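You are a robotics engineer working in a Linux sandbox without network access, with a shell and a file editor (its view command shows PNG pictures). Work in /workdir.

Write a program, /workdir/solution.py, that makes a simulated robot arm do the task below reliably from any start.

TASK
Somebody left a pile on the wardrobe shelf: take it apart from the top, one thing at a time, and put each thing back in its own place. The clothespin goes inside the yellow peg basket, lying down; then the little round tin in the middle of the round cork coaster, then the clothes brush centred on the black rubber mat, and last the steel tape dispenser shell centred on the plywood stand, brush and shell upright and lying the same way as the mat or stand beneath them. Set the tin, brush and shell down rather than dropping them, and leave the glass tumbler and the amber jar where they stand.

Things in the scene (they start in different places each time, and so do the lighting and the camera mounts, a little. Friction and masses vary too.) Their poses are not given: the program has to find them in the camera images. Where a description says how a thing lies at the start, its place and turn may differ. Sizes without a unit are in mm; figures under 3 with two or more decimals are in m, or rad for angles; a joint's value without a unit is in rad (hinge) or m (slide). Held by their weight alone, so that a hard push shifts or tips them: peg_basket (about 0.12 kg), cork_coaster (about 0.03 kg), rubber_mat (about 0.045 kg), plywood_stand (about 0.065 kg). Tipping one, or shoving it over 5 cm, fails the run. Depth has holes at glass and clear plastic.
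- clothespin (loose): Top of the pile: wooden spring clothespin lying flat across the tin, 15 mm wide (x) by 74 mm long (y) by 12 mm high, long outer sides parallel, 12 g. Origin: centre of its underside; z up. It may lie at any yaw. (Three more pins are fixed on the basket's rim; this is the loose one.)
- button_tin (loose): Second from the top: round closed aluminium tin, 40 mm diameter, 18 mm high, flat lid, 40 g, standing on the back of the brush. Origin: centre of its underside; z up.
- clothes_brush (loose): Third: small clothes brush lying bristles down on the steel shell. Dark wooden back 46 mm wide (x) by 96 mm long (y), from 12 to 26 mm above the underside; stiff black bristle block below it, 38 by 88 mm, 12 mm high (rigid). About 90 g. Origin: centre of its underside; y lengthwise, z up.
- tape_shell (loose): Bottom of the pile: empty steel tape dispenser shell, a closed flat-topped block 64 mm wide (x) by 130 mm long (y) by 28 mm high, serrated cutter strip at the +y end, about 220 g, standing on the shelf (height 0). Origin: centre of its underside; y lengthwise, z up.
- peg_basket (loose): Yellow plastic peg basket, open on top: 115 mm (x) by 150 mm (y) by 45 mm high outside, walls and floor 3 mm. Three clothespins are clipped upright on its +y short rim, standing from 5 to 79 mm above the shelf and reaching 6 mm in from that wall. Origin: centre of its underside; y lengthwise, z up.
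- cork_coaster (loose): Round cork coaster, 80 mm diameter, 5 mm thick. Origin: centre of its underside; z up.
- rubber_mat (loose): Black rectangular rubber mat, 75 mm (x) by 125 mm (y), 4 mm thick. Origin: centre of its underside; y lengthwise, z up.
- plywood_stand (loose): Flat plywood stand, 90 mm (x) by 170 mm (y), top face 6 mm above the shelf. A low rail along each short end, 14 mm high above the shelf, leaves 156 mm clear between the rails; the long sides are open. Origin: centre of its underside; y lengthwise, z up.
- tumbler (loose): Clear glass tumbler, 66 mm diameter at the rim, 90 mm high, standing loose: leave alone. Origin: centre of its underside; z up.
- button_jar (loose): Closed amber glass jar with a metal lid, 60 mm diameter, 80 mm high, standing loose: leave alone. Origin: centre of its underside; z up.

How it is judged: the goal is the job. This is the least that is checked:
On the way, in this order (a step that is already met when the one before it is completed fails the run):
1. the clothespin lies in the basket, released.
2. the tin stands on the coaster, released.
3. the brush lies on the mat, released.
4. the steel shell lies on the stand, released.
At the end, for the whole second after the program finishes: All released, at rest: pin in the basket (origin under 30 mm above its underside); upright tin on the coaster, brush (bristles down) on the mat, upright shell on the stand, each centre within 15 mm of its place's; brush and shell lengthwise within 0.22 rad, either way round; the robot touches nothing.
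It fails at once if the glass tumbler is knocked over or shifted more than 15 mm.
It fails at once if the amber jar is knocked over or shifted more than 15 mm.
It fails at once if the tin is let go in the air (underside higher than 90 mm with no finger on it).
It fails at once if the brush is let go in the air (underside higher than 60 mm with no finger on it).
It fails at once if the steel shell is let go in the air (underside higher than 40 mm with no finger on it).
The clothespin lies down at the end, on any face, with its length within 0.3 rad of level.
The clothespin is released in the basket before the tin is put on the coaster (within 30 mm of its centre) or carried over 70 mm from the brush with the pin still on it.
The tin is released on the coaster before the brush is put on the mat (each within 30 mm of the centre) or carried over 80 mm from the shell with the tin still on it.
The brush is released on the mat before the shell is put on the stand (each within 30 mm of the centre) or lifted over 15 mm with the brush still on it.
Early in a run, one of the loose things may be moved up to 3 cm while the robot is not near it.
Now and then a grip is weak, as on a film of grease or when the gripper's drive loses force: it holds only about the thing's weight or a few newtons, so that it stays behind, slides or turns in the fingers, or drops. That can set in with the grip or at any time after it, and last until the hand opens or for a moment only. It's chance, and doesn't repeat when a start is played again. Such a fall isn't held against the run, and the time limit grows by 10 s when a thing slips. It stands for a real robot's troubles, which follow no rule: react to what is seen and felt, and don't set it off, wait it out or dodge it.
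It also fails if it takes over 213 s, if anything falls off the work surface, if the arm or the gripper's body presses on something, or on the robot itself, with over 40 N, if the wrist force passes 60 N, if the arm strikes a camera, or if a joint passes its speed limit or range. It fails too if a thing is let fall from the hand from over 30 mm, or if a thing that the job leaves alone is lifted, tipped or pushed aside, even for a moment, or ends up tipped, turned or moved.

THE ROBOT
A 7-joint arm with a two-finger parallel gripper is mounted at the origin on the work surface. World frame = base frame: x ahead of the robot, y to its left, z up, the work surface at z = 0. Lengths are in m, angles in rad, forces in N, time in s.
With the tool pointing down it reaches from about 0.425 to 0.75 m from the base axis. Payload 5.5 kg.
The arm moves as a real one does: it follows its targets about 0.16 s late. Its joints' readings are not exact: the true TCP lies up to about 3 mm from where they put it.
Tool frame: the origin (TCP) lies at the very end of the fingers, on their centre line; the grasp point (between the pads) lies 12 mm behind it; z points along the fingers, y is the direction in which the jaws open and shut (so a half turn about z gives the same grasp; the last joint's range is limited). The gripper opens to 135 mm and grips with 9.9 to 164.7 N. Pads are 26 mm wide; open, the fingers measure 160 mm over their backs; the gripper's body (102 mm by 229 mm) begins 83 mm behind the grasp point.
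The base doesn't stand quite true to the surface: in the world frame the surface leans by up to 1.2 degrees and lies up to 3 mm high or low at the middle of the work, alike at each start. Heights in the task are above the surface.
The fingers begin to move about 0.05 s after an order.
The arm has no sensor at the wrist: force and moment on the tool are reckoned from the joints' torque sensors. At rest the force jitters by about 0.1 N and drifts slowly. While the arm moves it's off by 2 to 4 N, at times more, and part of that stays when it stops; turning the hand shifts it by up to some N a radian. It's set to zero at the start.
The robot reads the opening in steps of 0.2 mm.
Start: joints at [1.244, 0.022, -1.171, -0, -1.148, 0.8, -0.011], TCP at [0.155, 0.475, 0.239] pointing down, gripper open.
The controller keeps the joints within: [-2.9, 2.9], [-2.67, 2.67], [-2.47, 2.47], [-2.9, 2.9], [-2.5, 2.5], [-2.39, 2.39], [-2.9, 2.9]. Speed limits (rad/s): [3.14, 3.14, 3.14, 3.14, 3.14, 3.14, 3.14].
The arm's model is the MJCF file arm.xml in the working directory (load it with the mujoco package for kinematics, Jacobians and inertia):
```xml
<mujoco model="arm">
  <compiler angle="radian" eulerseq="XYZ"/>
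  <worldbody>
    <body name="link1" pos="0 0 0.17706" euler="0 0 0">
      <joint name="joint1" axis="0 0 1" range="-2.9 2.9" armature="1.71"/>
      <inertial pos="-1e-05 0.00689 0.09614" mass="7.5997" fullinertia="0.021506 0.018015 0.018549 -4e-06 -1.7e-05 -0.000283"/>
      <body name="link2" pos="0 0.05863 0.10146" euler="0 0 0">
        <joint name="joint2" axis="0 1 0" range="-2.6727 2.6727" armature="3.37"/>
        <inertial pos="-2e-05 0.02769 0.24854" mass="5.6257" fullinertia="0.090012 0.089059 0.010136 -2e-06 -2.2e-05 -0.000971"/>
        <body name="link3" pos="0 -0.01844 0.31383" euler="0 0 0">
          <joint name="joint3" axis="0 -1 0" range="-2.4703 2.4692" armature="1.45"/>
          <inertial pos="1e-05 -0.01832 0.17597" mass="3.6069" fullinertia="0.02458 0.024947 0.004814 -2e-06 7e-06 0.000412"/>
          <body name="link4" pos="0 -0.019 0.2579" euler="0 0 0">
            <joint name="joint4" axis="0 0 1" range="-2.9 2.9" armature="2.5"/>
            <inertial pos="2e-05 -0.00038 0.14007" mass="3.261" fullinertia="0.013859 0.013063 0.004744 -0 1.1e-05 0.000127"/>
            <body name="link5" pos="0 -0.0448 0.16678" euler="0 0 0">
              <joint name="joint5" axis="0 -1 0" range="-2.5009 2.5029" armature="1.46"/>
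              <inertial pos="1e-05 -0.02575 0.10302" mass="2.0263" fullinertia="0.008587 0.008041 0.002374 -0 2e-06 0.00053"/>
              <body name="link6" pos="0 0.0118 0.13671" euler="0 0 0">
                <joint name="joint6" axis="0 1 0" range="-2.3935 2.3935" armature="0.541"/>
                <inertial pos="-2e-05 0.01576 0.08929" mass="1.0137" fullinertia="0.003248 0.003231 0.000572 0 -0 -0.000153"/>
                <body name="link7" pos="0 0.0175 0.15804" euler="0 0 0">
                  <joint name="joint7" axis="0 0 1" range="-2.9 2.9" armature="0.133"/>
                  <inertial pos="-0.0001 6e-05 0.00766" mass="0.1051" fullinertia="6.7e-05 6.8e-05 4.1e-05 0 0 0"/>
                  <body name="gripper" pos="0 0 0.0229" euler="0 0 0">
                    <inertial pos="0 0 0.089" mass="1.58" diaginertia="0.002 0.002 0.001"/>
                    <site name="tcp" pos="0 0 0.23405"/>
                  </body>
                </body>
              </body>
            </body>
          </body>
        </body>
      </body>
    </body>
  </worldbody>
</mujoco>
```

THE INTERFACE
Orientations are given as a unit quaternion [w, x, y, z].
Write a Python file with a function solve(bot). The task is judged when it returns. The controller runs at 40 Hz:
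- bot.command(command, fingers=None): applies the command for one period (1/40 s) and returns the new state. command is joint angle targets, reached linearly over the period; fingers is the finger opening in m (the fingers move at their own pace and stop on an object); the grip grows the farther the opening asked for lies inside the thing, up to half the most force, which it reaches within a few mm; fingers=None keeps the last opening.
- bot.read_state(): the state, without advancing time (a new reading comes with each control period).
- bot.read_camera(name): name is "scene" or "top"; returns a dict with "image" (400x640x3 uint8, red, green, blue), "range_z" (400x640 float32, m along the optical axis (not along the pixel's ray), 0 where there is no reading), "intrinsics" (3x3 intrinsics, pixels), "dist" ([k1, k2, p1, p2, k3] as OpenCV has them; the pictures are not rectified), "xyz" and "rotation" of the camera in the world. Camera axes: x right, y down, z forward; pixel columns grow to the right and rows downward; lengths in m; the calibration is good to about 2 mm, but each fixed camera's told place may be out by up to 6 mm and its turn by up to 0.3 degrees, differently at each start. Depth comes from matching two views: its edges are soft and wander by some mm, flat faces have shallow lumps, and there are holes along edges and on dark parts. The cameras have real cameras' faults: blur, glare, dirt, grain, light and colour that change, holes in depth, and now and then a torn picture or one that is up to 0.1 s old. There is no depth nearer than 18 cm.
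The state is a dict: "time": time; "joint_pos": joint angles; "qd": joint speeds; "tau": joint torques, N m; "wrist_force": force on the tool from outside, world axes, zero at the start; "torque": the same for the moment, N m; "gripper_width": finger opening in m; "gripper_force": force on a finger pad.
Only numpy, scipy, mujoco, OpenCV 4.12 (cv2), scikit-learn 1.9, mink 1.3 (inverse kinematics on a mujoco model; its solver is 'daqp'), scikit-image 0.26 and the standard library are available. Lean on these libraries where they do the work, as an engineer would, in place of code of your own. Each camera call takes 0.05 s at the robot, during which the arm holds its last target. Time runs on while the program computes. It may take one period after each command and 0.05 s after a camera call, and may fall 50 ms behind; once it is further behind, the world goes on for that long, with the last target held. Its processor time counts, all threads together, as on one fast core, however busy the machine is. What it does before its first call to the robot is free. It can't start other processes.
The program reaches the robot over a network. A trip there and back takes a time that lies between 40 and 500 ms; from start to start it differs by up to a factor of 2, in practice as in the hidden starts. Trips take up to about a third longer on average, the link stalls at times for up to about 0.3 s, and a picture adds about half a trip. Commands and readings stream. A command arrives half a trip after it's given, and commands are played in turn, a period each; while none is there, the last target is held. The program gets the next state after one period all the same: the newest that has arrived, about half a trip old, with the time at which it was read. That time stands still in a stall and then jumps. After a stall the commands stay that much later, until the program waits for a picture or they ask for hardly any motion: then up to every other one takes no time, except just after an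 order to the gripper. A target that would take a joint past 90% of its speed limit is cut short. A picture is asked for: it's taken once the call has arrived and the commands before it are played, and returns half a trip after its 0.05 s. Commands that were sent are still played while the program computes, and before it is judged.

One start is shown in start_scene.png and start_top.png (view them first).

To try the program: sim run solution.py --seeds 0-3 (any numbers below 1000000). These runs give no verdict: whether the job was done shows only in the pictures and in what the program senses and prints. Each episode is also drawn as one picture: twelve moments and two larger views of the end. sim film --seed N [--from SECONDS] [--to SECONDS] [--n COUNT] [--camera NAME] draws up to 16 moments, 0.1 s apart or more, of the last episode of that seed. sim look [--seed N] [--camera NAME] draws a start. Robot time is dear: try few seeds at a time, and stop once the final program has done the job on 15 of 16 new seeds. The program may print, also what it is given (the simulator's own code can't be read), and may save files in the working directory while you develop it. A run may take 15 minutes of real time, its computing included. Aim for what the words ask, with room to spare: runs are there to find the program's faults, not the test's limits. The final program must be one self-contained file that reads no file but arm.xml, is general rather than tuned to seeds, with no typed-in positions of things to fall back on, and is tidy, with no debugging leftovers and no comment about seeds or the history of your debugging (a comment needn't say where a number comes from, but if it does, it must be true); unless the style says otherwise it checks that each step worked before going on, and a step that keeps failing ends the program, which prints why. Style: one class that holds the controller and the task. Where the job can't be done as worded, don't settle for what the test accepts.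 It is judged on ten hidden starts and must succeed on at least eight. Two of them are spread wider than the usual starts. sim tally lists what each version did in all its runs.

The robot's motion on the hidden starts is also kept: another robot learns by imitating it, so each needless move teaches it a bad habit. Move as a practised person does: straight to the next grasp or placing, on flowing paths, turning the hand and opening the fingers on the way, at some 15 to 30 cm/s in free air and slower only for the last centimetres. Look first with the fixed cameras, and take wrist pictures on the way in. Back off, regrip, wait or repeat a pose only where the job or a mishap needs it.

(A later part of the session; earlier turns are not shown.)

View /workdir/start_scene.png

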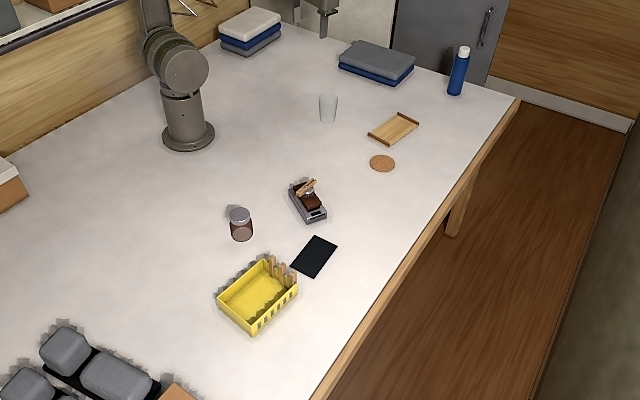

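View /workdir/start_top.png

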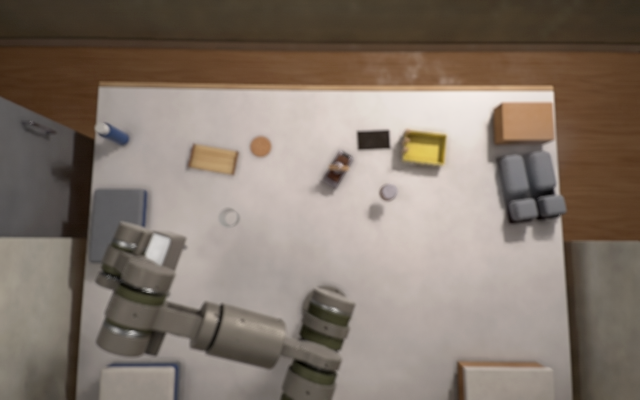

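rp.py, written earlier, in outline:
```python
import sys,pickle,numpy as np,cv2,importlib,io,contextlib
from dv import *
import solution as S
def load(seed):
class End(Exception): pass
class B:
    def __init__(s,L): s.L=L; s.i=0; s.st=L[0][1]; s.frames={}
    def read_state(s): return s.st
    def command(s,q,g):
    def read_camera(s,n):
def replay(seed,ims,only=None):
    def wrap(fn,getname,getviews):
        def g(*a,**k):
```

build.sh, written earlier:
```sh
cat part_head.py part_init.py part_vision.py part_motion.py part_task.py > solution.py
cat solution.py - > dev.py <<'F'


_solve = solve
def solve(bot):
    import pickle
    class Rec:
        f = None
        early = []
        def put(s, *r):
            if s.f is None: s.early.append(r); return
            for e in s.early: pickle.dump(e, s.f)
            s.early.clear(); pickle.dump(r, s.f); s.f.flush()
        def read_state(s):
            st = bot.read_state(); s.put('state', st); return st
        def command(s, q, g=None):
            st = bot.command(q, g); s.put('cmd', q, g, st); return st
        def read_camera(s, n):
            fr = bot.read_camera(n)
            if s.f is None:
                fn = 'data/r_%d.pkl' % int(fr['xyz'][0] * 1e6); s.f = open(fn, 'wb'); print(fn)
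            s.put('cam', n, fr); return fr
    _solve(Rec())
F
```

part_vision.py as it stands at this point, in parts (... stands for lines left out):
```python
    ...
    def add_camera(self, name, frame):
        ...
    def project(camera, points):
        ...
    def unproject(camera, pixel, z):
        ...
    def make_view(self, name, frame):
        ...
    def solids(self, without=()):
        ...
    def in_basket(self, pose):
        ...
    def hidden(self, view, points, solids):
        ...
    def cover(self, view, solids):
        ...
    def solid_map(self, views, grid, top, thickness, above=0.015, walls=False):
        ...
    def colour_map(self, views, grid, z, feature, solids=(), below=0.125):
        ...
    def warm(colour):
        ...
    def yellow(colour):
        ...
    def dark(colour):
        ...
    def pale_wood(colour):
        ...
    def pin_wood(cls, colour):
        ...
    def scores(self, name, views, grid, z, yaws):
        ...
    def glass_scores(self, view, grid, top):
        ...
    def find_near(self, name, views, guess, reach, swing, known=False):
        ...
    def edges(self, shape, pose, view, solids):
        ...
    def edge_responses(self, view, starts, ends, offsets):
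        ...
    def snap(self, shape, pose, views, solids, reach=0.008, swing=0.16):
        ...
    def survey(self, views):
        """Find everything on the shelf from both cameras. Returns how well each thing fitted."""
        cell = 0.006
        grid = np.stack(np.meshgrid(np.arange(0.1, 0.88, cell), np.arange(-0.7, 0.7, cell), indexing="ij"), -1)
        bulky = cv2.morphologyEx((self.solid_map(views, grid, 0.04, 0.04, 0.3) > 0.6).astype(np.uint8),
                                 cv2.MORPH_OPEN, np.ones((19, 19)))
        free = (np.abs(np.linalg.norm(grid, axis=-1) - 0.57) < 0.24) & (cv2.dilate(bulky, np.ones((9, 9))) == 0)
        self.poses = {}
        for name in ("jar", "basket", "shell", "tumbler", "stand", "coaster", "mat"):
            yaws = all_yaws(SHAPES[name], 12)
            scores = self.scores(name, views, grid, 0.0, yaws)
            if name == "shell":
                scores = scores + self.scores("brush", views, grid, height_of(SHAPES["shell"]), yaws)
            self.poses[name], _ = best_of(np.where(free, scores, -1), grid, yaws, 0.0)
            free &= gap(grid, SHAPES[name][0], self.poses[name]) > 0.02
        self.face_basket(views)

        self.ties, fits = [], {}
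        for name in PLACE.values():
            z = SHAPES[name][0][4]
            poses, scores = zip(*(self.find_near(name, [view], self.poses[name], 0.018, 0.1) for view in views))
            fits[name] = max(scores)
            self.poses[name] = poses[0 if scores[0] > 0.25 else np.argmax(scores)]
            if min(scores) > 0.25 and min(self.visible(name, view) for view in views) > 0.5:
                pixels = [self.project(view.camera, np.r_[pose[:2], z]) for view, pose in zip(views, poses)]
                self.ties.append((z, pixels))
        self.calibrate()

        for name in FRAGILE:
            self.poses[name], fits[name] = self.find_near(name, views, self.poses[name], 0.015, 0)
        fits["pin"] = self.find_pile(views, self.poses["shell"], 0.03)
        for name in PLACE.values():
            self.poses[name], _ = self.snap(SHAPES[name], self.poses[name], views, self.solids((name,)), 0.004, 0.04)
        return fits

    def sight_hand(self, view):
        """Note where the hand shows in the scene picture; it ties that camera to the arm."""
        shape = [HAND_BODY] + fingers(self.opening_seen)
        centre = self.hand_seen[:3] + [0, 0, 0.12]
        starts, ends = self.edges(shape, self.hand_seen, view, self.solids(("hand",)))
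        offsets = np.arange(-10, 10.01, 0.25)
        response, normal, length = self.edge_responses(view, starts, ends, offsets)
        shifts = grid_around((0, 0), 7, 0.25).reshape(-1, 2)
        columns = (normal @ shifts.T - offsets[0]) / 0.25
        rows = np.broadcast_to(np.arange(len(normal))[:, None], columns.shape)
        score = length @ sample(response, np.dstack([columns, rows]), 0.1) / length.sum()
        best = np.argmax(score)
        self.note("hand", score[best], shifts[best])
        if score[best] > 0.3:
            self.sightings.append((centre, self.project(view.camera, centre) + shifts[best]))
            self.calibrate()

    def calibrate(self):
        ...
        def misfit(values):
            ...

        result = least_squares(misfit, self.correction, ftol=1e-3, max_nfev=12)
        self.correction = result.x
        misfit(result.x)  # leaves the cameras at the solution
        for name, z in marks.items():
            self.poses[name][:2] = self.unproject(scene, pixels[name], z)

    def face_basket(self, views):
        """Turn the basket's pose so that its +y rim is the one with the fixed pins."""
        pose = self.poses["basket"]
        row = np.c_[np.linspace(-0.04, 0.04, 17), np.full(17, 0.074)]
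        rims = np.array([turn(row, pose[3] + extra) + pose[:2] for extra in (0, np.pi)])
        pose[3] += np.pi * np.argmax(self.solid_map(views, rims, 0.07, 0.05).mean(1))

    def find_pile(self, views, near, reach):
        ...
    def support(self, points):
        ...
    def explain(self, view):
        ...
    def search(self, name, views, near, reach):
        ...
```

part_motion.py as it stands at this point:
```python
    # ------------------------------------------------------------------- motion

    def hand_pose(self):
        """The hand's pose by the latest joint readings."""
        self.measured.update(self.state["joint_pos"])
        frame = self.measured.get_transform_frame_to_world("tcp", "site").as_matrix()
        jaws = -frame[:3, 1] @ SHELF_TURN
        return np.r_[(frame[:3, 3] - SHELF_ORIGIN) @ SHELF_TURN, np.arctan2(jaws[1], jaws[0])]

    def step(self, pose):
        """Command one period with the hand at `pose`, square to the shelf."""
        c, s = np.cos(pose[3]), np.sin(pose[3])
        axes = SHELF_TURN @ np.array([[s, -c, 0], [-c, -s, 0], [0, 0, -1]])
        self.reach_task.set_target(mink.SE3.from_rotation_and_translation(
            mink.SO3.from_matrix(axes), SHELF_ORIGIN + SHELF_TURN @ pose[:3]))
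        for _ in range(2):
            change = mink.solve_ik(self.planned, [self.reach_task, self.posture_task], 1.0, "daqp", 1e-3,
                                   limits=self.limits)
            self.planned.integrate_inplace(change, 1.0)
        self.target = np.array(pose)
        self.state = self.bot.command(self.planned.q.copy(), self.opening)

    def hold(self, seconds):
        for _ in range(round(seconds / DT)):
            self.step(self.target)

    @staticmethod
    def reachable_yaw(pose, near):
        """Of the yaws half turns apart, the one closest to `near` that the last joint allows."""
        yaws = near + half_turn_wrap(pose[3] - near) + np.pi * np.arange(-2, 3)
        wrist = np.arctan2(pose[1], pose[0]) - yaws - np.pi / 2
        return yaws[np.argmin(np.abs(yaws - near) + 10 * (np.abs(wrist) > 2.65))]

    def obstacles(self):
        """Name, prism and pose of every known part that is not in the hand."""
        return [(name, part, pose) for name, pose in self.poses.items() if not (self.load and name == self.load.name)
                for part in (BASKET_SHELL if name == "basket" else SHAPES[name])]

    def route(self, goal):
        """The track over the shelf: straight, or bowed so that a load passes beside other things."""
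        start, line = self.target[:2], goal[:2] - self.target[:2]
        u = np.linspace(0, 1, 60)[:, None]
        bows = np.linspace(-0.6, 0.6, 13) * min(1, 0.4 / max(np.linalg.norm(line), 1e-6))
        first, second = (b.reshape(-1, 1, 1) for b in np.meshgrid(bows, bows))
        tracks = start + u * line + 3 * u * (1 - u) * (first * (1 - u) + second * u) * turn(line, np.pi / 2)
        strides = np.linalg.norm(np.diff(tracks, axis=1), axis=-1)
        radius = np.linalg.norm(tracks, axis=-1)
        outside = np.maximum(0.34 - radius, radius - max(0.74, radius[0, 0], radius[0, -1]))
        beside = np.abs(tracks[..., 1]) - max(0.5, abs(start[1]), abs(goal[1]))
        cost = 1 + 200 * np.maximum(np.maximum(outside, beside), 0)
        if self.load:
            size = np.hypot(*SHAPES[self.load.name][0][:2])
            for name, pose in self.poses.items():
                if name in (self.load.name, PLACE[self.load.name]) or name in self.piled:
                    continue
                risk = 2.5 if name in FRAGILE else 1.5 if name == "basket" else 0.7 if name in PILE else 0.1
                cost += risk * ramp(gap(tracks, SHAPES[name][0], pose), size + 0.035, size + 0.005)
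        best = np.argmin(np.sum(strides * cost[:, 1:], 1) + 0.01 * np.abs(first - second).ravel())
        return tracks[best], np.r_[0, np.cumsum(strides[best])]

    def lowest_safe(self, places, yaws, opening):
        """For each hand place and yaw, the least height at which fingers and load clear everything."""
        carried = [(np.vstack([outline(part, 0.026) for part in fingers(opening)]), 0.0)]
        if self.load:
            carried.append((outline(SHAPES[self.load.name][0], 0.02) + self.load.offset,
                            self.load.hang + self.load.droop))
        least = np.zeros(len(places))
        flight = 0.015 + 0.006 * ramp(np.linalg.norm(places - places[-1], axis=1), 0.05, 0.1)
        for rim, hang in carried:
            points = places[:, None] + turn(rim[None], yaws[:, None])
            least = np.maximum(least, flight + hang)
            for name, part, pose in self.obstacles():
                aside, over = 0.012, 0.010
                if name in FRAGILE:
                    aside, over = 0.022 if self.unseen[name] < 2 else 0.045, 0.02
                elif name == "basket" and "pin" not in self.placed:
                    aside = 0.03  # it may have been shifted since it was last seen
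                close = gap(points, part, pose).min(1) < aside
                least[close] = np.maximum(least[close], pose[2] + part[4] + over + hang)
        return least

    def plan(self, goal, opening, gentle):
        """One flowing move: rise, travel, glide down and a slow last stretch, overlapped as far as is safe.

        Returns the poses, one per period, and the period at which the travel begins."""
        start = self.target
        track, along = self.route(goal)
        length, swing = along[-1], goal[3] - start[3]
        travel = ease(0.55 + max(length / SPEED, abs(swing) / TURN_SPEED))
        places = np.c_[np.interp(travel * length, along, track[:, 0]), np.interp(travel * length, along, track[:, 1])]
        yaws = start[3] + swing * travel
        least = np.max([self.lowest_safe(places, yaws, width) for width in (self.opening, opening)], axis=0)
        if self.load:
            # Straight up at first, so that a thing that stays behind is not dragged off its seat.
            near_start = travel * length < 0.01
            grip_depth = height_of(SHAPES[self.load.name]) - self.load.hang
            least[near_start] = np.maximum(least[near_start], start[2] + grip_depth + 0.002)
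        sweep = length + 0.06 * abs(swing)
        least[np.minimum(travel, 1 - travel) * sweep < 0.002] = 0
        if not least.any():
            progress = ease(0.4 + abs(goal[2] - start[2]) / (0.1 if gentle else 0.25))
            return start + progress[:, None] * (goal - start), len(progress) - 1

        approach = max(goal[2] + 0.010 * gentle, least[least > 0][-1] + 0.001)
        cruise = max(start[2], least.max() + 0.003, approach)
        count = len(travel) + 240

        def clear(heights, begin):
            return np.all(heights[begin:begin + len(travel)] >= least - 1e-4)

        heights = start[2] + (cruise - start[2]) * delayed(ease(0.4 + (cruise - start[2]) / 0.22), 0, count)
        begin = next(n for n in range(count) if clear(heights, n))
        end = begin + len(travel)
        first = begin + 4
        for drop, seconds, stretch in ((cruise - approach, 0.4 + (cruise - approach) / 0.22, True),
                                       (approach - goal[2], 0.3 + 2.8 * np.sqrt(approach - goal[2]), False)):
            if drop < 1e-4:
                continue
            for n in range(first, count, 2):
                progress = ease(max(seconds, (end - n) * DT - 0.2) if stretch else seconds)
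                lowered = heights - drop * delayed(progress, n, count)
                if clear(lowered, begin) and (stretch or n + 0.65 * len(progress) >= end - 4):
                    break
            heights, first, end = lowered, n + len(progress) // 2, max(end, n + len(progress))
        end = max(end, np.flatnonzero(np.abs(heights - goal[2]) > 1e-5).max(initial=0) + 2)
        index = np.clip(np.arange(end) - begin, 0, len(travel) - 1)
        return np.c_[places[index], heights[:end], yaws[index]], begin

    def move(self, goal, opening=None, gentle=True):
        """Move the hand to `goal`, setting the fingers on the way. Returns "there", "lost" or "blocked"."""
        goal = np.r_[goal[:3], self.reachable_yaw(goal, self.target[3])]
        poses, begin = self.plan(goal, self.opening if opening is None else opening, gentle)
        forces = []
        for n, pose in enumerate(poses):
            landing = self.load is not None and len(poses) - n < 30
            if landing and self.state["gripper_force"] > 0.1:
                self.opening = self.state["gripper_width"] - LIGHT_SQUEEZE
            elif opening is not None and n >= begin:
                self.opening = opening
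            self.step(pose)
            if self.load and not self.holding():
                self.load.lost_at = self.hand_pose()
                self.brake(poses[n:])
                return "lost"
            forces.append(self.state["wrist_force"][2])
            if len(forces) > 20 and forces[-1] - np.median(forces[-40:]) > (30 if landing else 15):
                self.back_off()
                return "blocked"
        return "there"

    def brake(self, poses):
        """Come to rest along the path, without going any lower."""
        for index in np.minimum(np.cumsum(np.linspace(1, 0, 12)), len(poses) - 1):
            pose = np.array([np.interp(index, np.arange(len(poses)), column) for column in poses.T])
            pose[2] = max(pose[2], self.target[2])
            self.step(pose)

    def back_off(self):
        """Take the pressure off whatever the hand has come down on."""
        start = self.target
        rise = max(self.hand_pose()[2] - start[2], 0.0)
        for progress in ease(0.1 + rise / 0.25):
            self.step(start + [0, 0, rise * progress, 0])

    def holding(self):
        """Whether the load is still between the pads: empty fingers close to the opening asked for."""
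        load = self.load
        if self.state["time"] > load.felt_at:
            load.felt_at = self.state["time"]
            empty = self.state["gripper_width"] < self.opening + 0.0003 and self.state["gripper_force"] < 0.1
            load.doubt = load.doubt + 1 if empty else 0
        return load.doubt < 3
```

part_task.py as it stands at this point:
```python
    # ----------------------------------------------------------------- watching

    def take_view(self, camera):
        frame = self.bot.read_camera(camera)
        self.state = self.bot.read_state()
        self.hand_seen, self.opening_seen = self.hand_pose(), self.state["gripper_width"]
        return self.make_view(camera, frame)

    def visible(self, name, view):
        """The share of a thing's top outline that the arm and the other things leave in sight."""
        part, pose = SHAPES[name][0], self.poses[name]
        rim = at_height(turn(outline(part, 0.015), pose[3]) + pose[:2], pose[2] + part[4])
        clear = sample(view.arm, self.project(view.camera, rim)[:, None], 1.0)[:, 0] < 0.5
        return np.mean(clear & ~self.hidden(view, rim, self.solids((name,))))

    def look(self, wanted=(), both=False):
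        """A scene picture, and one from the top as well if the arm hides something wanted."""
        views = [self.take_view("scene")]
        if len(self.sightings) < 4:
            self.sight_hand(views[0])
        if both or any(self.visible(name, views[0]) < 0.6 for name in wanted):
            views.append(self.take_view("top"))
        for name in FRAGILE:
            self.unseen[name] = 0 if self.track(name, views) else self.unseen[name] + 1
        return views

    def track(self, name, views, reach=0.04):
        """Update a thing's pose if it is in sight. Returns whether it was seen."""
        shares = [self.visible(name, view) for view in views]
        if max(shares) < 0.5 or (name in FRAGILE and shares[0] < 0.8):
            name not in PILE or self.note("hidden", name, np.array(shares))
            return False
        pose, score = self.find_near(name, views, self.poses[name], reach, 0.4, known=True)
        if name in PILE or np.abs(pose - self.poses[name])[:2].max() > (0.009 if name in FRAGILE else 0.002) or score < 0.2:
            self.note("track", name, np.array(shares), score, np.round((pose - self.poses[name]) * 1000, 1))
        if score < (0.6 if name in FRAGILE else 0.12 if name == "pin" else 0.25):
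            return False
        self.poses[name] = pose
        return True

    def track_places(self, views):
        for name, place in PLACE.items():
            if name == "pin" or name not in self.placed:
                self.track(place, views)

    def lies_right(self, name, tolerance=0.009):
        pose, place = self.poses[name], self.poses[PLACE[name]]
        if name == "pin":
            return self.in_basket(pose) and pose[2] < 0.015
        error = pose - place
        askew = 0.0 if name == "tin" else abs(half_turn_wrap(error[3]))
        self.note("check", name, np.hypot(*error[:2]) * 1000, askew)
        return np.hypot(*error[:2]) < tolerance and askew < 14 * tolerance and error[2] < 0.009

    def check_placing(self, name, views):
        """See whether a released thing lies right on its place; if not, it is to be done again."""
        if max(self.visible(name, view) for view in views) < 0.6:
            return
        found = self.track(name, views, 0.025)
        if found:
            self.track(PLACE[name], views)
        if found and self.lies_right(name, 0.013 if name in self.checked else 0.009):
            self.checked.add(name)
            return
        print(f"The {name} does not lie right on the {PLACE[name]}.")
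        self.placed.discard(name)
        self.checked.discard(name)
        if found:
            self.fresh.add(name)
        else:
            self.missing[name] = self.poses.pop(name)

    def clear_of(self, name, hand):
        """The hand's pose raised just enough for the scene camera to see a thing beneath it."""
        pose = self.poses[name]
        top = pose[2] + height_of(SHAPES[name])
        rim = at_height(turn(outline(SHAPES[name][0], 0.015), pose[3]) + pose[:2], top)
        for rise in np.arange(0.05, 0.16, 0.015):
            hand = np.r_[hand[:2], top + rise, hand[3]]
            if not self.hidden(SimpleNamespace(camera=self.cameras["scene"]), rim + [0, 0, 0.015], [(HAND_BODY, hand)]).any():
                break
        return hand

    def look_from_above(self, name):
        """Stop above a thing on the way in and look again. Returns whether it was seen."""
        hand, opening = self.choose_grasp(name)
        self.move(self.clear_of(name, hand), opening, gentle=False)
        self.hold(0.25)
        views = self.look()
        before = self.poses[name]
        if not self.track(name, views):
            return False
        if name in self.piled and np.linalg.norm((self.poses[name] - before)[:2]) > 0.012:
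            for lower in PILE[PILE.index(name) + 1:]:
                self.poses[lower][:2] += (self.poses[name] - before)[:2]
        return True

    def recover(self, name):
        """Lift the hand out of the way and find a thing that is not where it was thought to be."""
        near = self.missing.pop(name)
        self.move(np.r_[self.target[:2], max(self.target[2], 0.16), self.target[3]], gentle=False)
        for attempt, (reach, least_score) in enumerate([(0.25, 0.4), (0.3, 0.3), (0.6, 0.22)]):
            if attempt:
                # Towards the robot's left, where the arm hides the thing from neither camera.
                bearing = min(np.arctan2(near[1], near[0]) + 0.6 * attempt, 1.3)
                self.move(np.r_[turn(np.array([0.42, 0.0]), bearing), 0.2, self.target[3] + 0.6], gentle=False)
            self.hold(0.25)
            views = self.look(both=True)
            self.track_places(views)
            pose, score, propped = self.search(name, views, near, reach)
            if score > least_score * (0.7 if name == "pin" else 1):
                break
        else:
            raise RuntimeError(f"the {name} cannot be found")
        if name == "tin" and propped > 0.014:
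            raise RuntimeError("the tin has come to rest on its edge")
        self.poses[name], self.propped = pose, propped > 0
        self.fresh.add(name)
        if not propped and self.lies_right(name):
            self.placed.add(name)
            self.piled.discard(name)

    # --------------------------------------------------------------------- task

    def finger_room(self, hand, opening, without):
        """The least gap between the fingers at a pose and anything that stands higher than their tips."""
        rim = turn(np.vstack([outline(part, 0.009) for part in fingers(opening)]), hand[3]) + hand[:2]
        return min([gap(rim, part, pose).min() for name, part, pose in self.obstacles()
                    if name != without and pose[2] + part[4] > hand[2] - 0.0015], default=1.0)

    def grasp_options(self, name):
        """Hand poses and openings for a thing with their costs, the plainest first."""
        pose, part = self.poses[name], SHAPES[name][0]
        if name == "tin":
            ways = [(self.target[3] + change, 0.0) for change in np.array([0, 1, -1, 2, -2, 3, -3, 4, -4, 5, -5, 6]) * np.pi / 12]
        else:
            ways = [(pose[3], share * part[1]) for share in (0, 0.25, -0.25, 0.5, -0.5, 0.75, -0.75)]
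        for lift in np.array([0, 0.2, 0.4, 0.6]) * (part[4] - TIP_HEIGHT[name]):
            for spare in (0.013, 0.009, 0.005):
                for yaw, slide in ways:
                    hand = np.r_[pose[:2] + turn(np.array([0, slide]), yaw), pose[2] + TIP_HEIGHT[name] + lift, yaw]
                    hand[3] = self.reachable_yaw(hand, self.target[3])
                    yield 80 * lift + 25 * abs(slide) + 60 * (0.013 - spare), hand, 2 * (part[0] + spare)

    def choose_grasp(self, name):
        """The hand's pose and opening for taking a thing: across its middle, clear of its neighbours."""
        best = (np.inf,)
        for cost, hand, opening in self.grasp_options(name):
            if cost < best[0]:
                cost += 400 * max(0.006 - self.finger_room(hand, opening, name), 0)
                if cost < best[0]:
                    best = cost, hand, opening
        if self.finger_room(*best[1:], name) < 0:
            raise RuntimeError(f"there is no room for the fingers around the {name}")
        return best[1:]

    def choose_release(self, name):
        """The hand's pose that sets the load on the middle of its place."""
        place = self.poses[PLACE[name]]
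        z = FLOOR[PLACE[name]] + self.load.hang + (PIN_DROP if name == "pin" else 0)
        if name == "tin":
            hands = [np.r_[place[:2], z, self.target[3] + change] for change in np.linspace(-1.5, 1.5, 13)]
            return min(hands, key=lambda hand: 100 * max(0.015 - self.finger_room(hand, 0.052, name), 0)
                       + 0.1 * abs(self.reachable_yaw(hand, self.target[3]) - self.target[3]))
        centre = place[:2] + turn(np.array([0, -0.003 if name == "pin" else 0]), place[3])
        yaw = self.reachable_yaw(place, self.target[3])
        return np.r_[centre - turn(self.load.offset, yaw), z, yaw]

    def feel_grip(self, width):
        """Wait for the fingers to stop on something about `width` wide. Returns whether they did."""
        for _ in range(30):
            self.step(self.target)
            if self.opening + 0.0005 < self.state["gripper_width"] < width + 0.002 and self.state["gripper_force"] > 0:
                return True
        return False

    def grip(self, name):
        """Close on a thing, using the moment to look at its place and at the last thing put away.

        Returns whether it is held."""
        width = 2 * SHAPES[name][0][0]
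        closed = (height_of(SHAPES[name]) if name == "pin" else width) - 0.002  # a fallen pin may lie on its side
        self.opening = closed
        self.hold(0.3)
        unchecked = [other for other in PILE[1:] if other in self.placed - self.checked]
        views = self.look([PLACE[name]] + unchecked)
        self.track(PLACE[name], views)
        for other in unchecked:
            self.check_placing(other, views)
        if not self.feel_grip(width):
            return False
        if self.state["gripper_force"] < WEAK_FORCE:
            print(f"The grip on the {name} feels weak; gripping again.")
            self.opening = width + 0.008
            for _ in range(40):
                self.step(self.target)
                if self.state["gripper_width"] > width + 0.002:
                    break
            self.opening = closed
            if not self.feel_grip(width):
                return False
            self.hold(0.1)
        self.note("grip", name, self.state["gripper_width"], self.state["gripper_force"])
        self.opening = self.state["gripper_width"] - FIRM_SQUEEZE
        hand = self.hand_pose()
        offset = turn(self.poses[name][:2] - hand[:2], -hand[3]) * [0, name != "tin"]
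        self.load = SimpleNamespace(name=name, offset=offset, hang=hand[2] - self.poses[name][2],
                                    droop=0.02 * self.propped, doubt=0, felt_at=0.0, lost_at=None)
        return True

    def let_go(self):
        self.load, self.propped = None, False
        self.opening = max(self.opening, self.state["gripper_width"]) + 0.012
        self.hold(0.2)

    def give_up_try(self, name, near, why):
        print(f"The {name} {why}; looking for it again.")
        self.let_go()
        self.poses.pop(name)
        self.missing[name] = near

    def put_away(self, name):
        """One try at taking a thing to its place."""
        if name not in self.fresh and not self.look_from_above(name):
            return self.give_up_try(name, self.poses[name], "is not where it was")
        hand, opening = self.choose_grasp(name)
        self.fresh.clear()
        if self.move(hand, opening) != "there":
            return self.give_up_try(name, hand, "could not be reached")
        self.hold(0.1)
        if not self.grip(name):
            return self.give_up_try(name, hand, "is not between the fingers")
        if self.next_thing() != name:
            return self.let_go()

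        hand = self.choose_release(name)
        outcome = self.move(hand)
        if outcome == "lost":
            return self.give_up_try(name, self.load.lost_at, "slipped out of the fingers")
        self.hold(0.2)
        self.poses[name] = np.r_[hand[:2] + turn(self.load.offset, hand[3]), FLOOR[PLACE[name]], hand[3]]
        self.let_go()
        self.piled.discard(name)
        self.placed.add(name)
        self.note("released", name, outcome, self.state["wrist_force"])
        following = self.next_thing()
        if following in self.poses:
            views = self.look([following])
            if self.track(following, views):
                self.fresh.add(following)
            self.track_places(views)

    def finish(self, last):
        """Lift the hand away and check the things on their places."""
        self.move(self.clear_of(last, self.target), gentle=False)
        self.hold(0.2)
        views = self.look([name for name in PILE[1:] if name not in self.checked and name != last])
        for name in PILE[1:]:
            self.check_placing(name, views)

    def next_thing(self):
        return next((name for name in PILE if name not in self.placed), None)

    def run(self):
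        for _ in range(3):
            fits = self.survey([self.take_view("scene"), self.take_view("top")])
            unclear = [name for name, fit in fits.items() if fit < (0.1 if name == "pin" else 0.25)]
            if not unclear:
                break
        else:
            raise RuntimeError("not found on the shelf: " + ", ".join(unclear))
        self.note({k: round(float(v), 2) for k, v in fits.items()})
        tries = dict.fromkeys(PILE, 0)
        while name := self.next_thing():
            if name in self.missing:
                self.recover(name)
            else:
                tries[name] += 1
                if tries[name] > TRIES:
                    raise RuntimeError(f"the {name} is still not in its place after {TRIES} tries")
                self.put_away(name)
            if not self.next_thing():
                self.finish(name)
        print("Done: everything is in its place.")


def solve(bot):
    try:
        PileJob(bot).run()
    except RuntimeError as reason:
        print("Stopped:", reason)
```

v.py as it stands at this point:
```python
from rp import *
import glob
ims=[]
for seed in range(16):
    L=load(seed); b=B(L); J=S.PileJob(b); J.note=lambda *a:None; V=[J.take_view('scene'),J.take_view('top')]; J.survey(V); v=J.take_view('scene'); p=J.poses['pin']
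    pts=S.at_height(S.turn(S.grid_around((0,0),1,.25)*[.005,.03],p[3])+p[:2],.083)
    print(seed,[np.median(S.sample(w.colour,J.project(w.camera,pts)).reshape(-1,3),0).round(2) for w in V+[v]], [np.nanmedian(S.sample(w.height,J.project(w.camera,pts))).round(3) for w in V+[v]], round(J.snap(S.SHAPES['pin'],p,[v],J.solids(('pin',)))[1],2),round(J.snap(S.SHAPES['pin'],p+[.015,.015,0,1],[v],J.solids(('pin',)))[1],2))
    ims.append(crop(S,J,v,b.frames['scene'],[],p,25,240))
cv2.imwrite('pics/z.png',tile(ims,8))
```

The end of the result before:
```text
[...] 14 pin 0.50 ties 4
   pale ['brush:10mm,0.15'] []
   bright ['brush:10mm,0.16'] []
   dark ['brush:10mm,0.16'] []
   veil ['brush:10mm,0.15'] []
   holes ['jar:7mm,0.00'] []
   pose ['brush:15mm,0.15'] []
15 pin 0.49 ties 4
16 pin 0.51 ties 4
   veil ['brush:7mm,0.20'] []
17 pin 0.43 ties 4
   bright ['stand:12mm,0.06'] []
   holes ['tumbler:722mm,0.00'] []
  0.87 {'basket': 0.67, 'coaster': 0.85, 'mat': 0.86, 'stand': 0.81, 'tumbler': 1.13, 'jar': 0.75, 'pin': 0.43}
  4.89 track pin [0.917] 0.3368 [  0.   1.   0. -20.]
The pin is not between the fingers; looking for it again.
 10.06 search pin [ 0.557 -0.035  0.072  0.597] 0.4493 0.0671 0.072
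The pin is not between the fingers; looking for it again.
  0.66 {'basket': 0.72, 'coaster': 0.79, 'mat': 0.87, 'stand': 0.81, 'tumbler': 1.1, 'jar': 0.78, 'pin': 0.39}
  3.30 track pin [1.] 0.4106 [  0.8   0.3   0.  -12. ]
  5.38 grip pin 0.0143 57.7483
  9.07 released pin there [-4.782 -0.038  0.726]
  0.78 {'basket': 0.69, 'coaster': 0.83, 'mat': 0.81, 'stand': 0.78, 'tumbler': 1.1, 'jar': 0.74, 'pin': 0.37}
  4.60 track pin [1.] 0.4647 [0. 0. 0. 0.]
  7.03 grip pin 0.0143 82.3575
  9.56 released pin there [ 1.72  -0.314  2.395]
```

```bash
cd /workdir; python - <<'E'
import re
def rep(s,a,b,n=1):
    assert s.count(a)>=1,a
    return s.replace(a,b)
s=open('part_vision.py').read()
s=rep(s,'''            self.poses[name], _ = best_of(np.where(free, scores, -1), grid, yaws, 0.0)
''','''            scores = np.where(free, scores, -1)
            self.poses[name] = (self.pick_tumbler(views, grid, scores) if name == "tumbler"
                                else best_of(scores, grid, yaws, 0.0)[0])
''')
s=rep(s,'''    def face_basket(''','''    def pick_tumbler(self, views, grid, scores):
        """Glare makes holes in depth too: of the likeliest holes, take the one that shows a rim."""
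        rim = [prism(66, 66, 89, 90, 33)]
        options = []
        for _ in range(4):
            pose, score = best_of(scores, grid, [0.0], 0.0)
            options.append((score + 4 * self.snap(rim, pose, views[:1], [], 0.012)[1], pose))
            scores = np.where(np.linalg.norm(grid - pose[:2], axis=-1) < 0.07, -1, scores)
        return max(options, key=lambda option: option[0])[1]

    def face_basket(''')
s=rep(s,'''        shifts = grid_around((0, 0), 7, 0.25)''','''        length = length * (self.project(view.camera, starts).min(1) > 12)  # the picture's border is no edge
        shifts = grid_around((0, 0), 7, 0.25)''')
s=rep(s,"0.1) / length.sum()","0.1) / max(length.sum(), 100)")
s=re.sub(r'\n *self\.note\(.*','',s)
open('part_vision.py','w').write(s)

s=open('part_init.py').read()
s=s[:s.index("    def note(")]
open('part_init.py','w').write(s)

s=open('part_motion.py').read()
a=s.index("    def lowest_safe("); b=s.index("    def plan(")
s=s[:a]+'''    def lowest_safe(self, places, yaws, opening):
        """For each hand place and yaw, the least height at which fingers and load clear everything."""
        carried = [(np.vstack([outline(part, 0.026) for part in fingers(opening)]), 0.010)]
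        if self.load:
            # A load must clear things even after sliding to the ends of the pads.
            clearance = max(0.010, self.load.depth - 0.002) + self.load.droop
            carried.append((outline(SHAPES[self.load.name][0], 0.02) + self.load.offset, self.load.hang + clearance))
        ground = 0.005 + 0.006 * ramp(np.linalg.norm(places - places[-1], axis=1), 0.05, 0.1)
        least = np.zeros(len(places))
        for rim, headroom in carried:
            points = places[:, None] + turn(rim[None], yaws[:, None])
            least = np.maximum(least, ground + headroom)
            for name, part, pose in self.obstacles():
                aside, top = 0.012, pose[2] + part[4]
                if name in FRAGILE:
                    aside, top = 0.022 if self.unseen[name] < 2 else 0.045, top + 0.01
                elif name == "basket" and "pin" not in self.placed:
                    aside = 0.03  # it may have been shifted since it was last seen
                close = gap(points, part, pose).min(1) < aside
                least[close] = np.maximum(least[close], top + headroom)
        return least

'''+s[b:]
s=rep(s,'''            grip_depth = height_of(SHAPES[self.load.name]) - self.load.hang
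''','')
s=rep(s,"start[2] + grip_depth +","start[2] + self.load.depth +")
s=rep(s,"load.doubt < 3","load.doubt < 2")
open('part_motion.py','w').write(s)

s=open('part_task.py').read()
s=rep(s,'''            name not in PILE or self.note("hidden", name, np.array(shares))
''','')
s=re.sub(r'        if name in PILE or np.abs.*\n.*\n','',s)
s=re.sub(r'\n *self\.note\(.*','',s)
s=rep(s,'''        self.load = SimpleNamespace(name=name, offset=offset, hang=hand[2] - self.poses[name][2],
                                    droop=0.02 * self.propped, doubt=0, felt_at=0.0, lost_at=None)''','''        hang = hand[2] - self.poses[name][2]
        self.load = SimpleNamespace(
            name=name,
            offset=offset,                         # of its centre, in the hand's frame
            hang=hang,                             # how far it reaches below the fingertips
            depth=height_of(SHAPES[name]) - hang,  # how much of its height is between the pads
            droop=0.02 if self.propped else 0.0,   # allowance for a thing taken up aslant
            doubt=0, felt_at=0.0, lost_at=None)''')
a=s.index("    def lies_right("); b=s.index("    def clear_of(")
s=s[:a]+'''    def lies_right(self, name, tolerance=0.009):
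        """Whether a thing's known pose is that which the job asks for."""
        pose, place = self.poses[name], self.poses[PLACE[name]]
        if name == "pin":
            return self.in_basket(pose) and pose[2] < 0.015
        error = pose - place
        askew = 0.0 if name == "tin" else abs(half_turn_wrap(error[3]))
        print(f"The {name} lies {1000 * np.hypot(*error[:2]):.0f} mm and {askew:.2f} rad off the {PLACE[name]}'s middle.")
        return np.hypot(*error[:2]) < tolerance and askew < 14 * tolerance and error[2] < 0.009

    def check_pin(self, views):
        """See whether the pin lies down in the basket. The walls may hide it, but not if it stands up."""
        released = self.poses.pop("pin")
        pose, score, _ = self.search("pin", views, released, 0.07)
        seen = score > 0.35
        self.poses["pin"] = pose if seen else released
        if self.lies_right("pin"):
            print("The pin is seen lying in the basket." if seen else "The pin was released in the basket.")
            self.checked.add("pin")
        else:
            print("The pin does not lie down in the basket.")
            self.placed.discard("pin")
            self.missing["pin"] = self.poses.pop("pin")

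    def check_placing(self, name, views):
        """See whether a released thing lies right on its place; if not, it is to be done again."""
        if name == "pin":
            return self.check_pin(views)
        if max(self.visible(name, view) for view in views) < 0.6:
            return
        found = self.track(name, views, 0.025)
        if found:
            self.track(PLACE[name], views)
        if found and self.lies_right(name, 0.013 if name in self.checked else 0.009):
            self.checked.add(name)
            return
        print(f"The {name} has to be put on the {PLACE[name]} again.")
        self.placed.discard(name)
        self.checked.discard(name)
        if found:
            self.fresh.add(name)
        else:
            self.missing[name] = self.poses.pop(name)

'''+s[b:]
s=rep(s,'''        unchecked = [other for other in PILE[1:] if other in self.placed - self.checked]
        views = self.look([PLACE[name]] + unchecked)''','''        unchecked = [other for other in PILE if other in self.placed - self.checked]
        views = self.look([PLACE[name]] + [other for other in unchecked if other != "pin"])''')
s=rep(s,'''        outcome = self.move(hand)
        if outcome == "lost":
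            return self.give_up_try(name, self.load.lost_at, "slipped out of the fingers")
''','''        outcome = self.move(hand)
        if outcome == "lost":
            return self.give_up_try(name, self.load.lost_at, "slipped out of the fingers")
        if outcome == "blocked":
            return self.give_up_try(name, self.target, "came down on something too early")
''')
s=s.replace("        self.hold(0.25)\n        views = self.look()","        self.hold(0.2)\n        views = self.look()")
open('part_task.py','w').write(s)
E
sed -i 's/droop=0,/droop=0,depth=S.height_of(S.SHAPES[n])-S.TIP_HEIGHT[n],/' fake.py
sh build.sh; export OPENBLAS_NUM_THREADS=1; python fake.py | head -3; python stress.py | grep -i tumb
cat > v.py <<'E'
from rp import *
se=S.PileJob.search
def search(self,n,*a):
    r=se(self,n,*a); print('   search',n,r[0],round(r[1],2),round(r[2],3),S.turn((r[0]-self.poses['basket'])[:2],-self.poses['basket'][3])); return r
S.PileJob.search=search
ims=[]
for s in range(8): print(s); replay(s,ims,['pin'])
cv2.imwrite('pics/z.png',tile(ims,6))
E
python v.py | grep -v "rad off"
```

View /workdir/pics/z.png

```text
0 24.5 plan s 0.014 qd [0.875 0.843 0.811 0.005 0.402 0.406 1.672] q7 2.41 acc 1.13 err [-0.055  0.042  0.008]
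1 19.7 plan s 0.014 qd [0.741 0.71  0.715 0.007 0.323 0.315 1.529] q7 2.24 acc 1.16 err [-0.037 -0.028  0.013]
2 21.7 plan s 0.018 qd [0.617 0.641 0.637 0.006 0.282 0.29  0.859] q7 2.45 acc 1.14 err [0.05  0.004 0.035]
   bright ['tumbler:449mm,0.00'] []
   holes ['tumbler:276mm,0.00'] []
   pose ['tumbler:447mm,0.00'] []
   holes ['tumbler:200mm,0.00'] []
   pose ['tumbler:477mm,0.00'] ['tumbler=0.23']
   pose ['tumbler:482mm,0.00'] ['tumbler=0.26']
   holes ['jar:11mm,0.00', 'tumbler:19mm,0.00'] []
   bright ['tumbler:414mm,0.00'] []
   pose ['tumbler:435mm,0.00'] []
   holes ['tumbler:560mm,0.00', 'mat:550mm,0.01'] ['mat=0.29']
   pose ['tumbler:487mm,0.00'] []
   veil ['tumbler:415mm,0.00'] []
   holes ['tumbler:215mm,0.00'] []
   pose ['tumbler:415mm,0.00'] []
   holes ['jar:7mm,0.00', 'tumbler:742mm,0.00', 'pin:10mm,0.00', 'tin:11mm,0.00', 'shell:17mm,0.35'] []
   holes ['tumbler:784mm,0.00'] []
   holes ['tumbler:133mm,0.00', 'mat:415mm,1.34'] []
   pose ['tumbler:406mm,0.00'] []
   holes ['tumbler:160mm,0.00'] []
   holes ['tumbler:53mm,0.00'] []
   holes ['tumbler:168mm,0.00'] []
   bright ['tumbler:443mm,0.00', 'brush:9mm,0.16'] []
   holes ['tumbler:257mm,0.00'] []
   pose ['tumbler:160mm,0.00'] ['tumbler=0.23']
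0
   search pin [ 0.591 -0.032  0.003  0.162] 0.59 0.0 [-0.005  0.006]
The pin is seen lying in the basket.
Done: everything is in its place.
1
   search pin [ 0.586 -0.28   0.003  0.   ] 0.49 0.0 [ 0.004 -0.003]
The pin is seen lying in the basket.
Done: everything is in its place.
2
The pin is not where it was; looking for it again.
   search pin [ 0.566  0.204  0.054 -0.7  ] 0.35 0.0 [ 0.066 -0.21 ]
The pin is not between the fingers; looking for it again.
   search pin [ 0.565  0.205  0.054 -0.685] 0.3 0.0 [ 0.066 -0.21 ]
The pin is not between the fingers; looking for it again.
   search pin [ 0.565  0.205  0.054 -0.795] 0.28 0.0 [ 0.064 -0.211]
   search pin [ 0.565  0.2    0.072 -0.843] 0.57 0.0 [ 0.065 -0.216]
The pin is not between the fingers; looking for it again.
end End()
3
The grip on the pin feels weak; gripping again.
   search pin [ 0.468 -0.089  0.003 -0.262] 0.5 0.0 [ 0.005 -0.006]
The pin is seen lying in the basket.
Done: everything is in its place.
4
   search pin [ 0.495  0.502  0.003 -1.247] 0.0 0.0 [ 0.    -0.003]
The pin was released in the basket.
Done: everything is in its place.
5
The grip on the pin feels weak; gripping again.
   search pin [ 0.684  0.103  0.003 -0.162] 0.46 0.0 [ 0.008 -0.003]
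The pin is seen lying in the basket.
Done: everything is in its place.
6
   search pin [0.581 0.244 0.003 0.1  ] 0.54 0.0 [ 0.004 -0.003]
The pin is seen lying in the basket.
Done: everything is in its place.
7
The grip on the pin feels weak; gripping again.
   search pin [ 0.65  -0.039  0.003  0.162] 0.46 0.0 [ 0.005 -0.01 ]
The pin is seen lying in the basket.
Done: everything is in its place.
```

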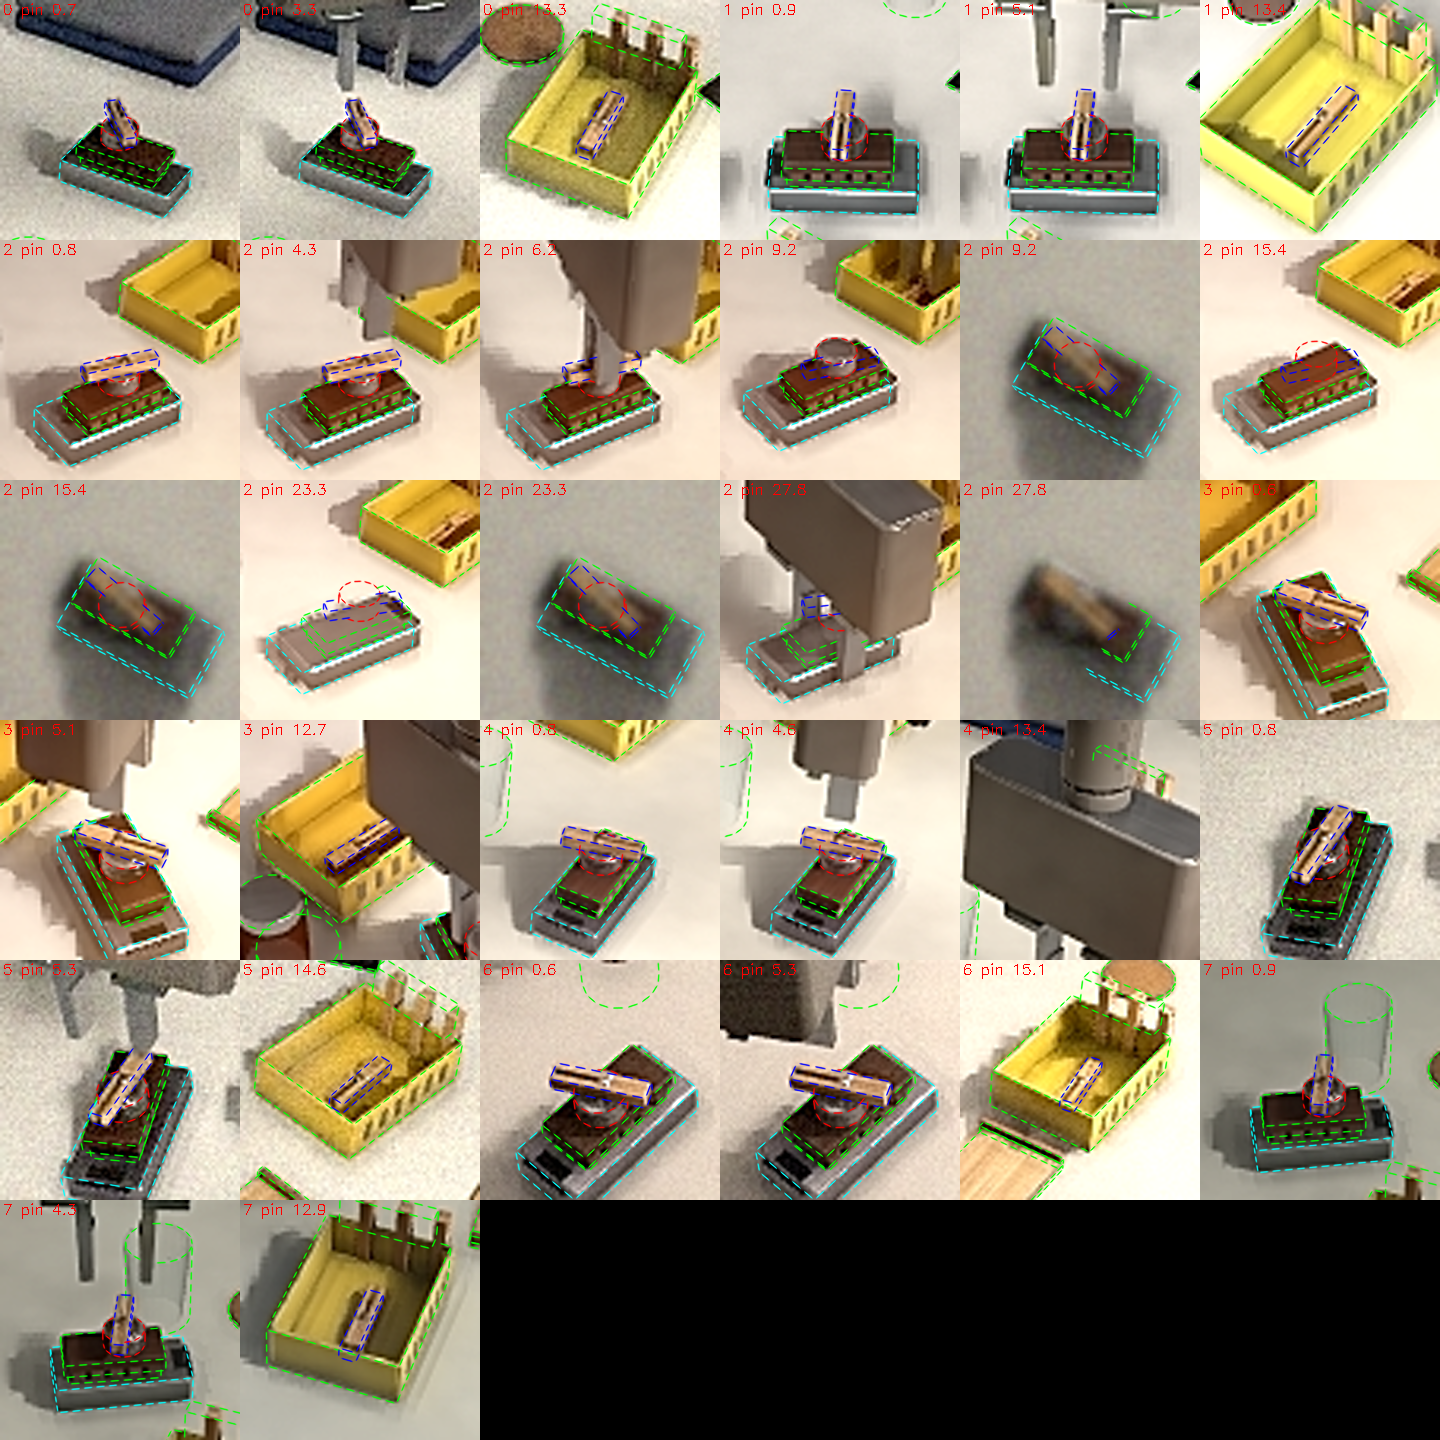

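```bash
cd /workdir; python - <<'E'
s=open('part_vision.py').read()
s=s.replace('''            options.append((score + 4 * self.snap(rim, pose, views[:1], [], 0.012)[1], pose))''','''            contrast = self.snap(rim, pose, views[:1], [], 0.012)[1]
            options.append((score + 0.2 * ramp(contrast, 0.11, 0.16), pose))''')
open('part_vision.py','w').write(s)
s=open('part_task.py').read()
s=s.replace('''        released = self.poses.pop("pin")
''','''        if max(self.visible("basket", view) for view in views) < 0.5:
            return
        released = self.poses.pop("pin")
''').replace('''The walls may hide it, but not if it stands up.''','''A pin that the walls hide counts as lying.''')
open('part_task.py','w').write(s)
E
sh build.sh; export OPENBLAS_NUM_THREADS=1;  python stress.py | grep -i tumb; python v.py | grep -v "rad off" | sed -n 9,20p
```

```text
   holes ['tumbler:7mm,0.00'] []
2
Done: everything is in its place.
3
The grip on the pin feels weak; gripping again.
   search pin [ 0.468 -0.089  0.003 -0.262] 0.5 0.0 [ 0.005 -0.006]
The pin is seen lying in the basket.
Done: everything is in its place.
4
Done: everything is in its place.
5
The grip on the pin feels weak; gripping again.
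   search pin [ 0.684  0.103  0.003 -0.162] 0.46 0.0 [ 0.008 -0.003]
```

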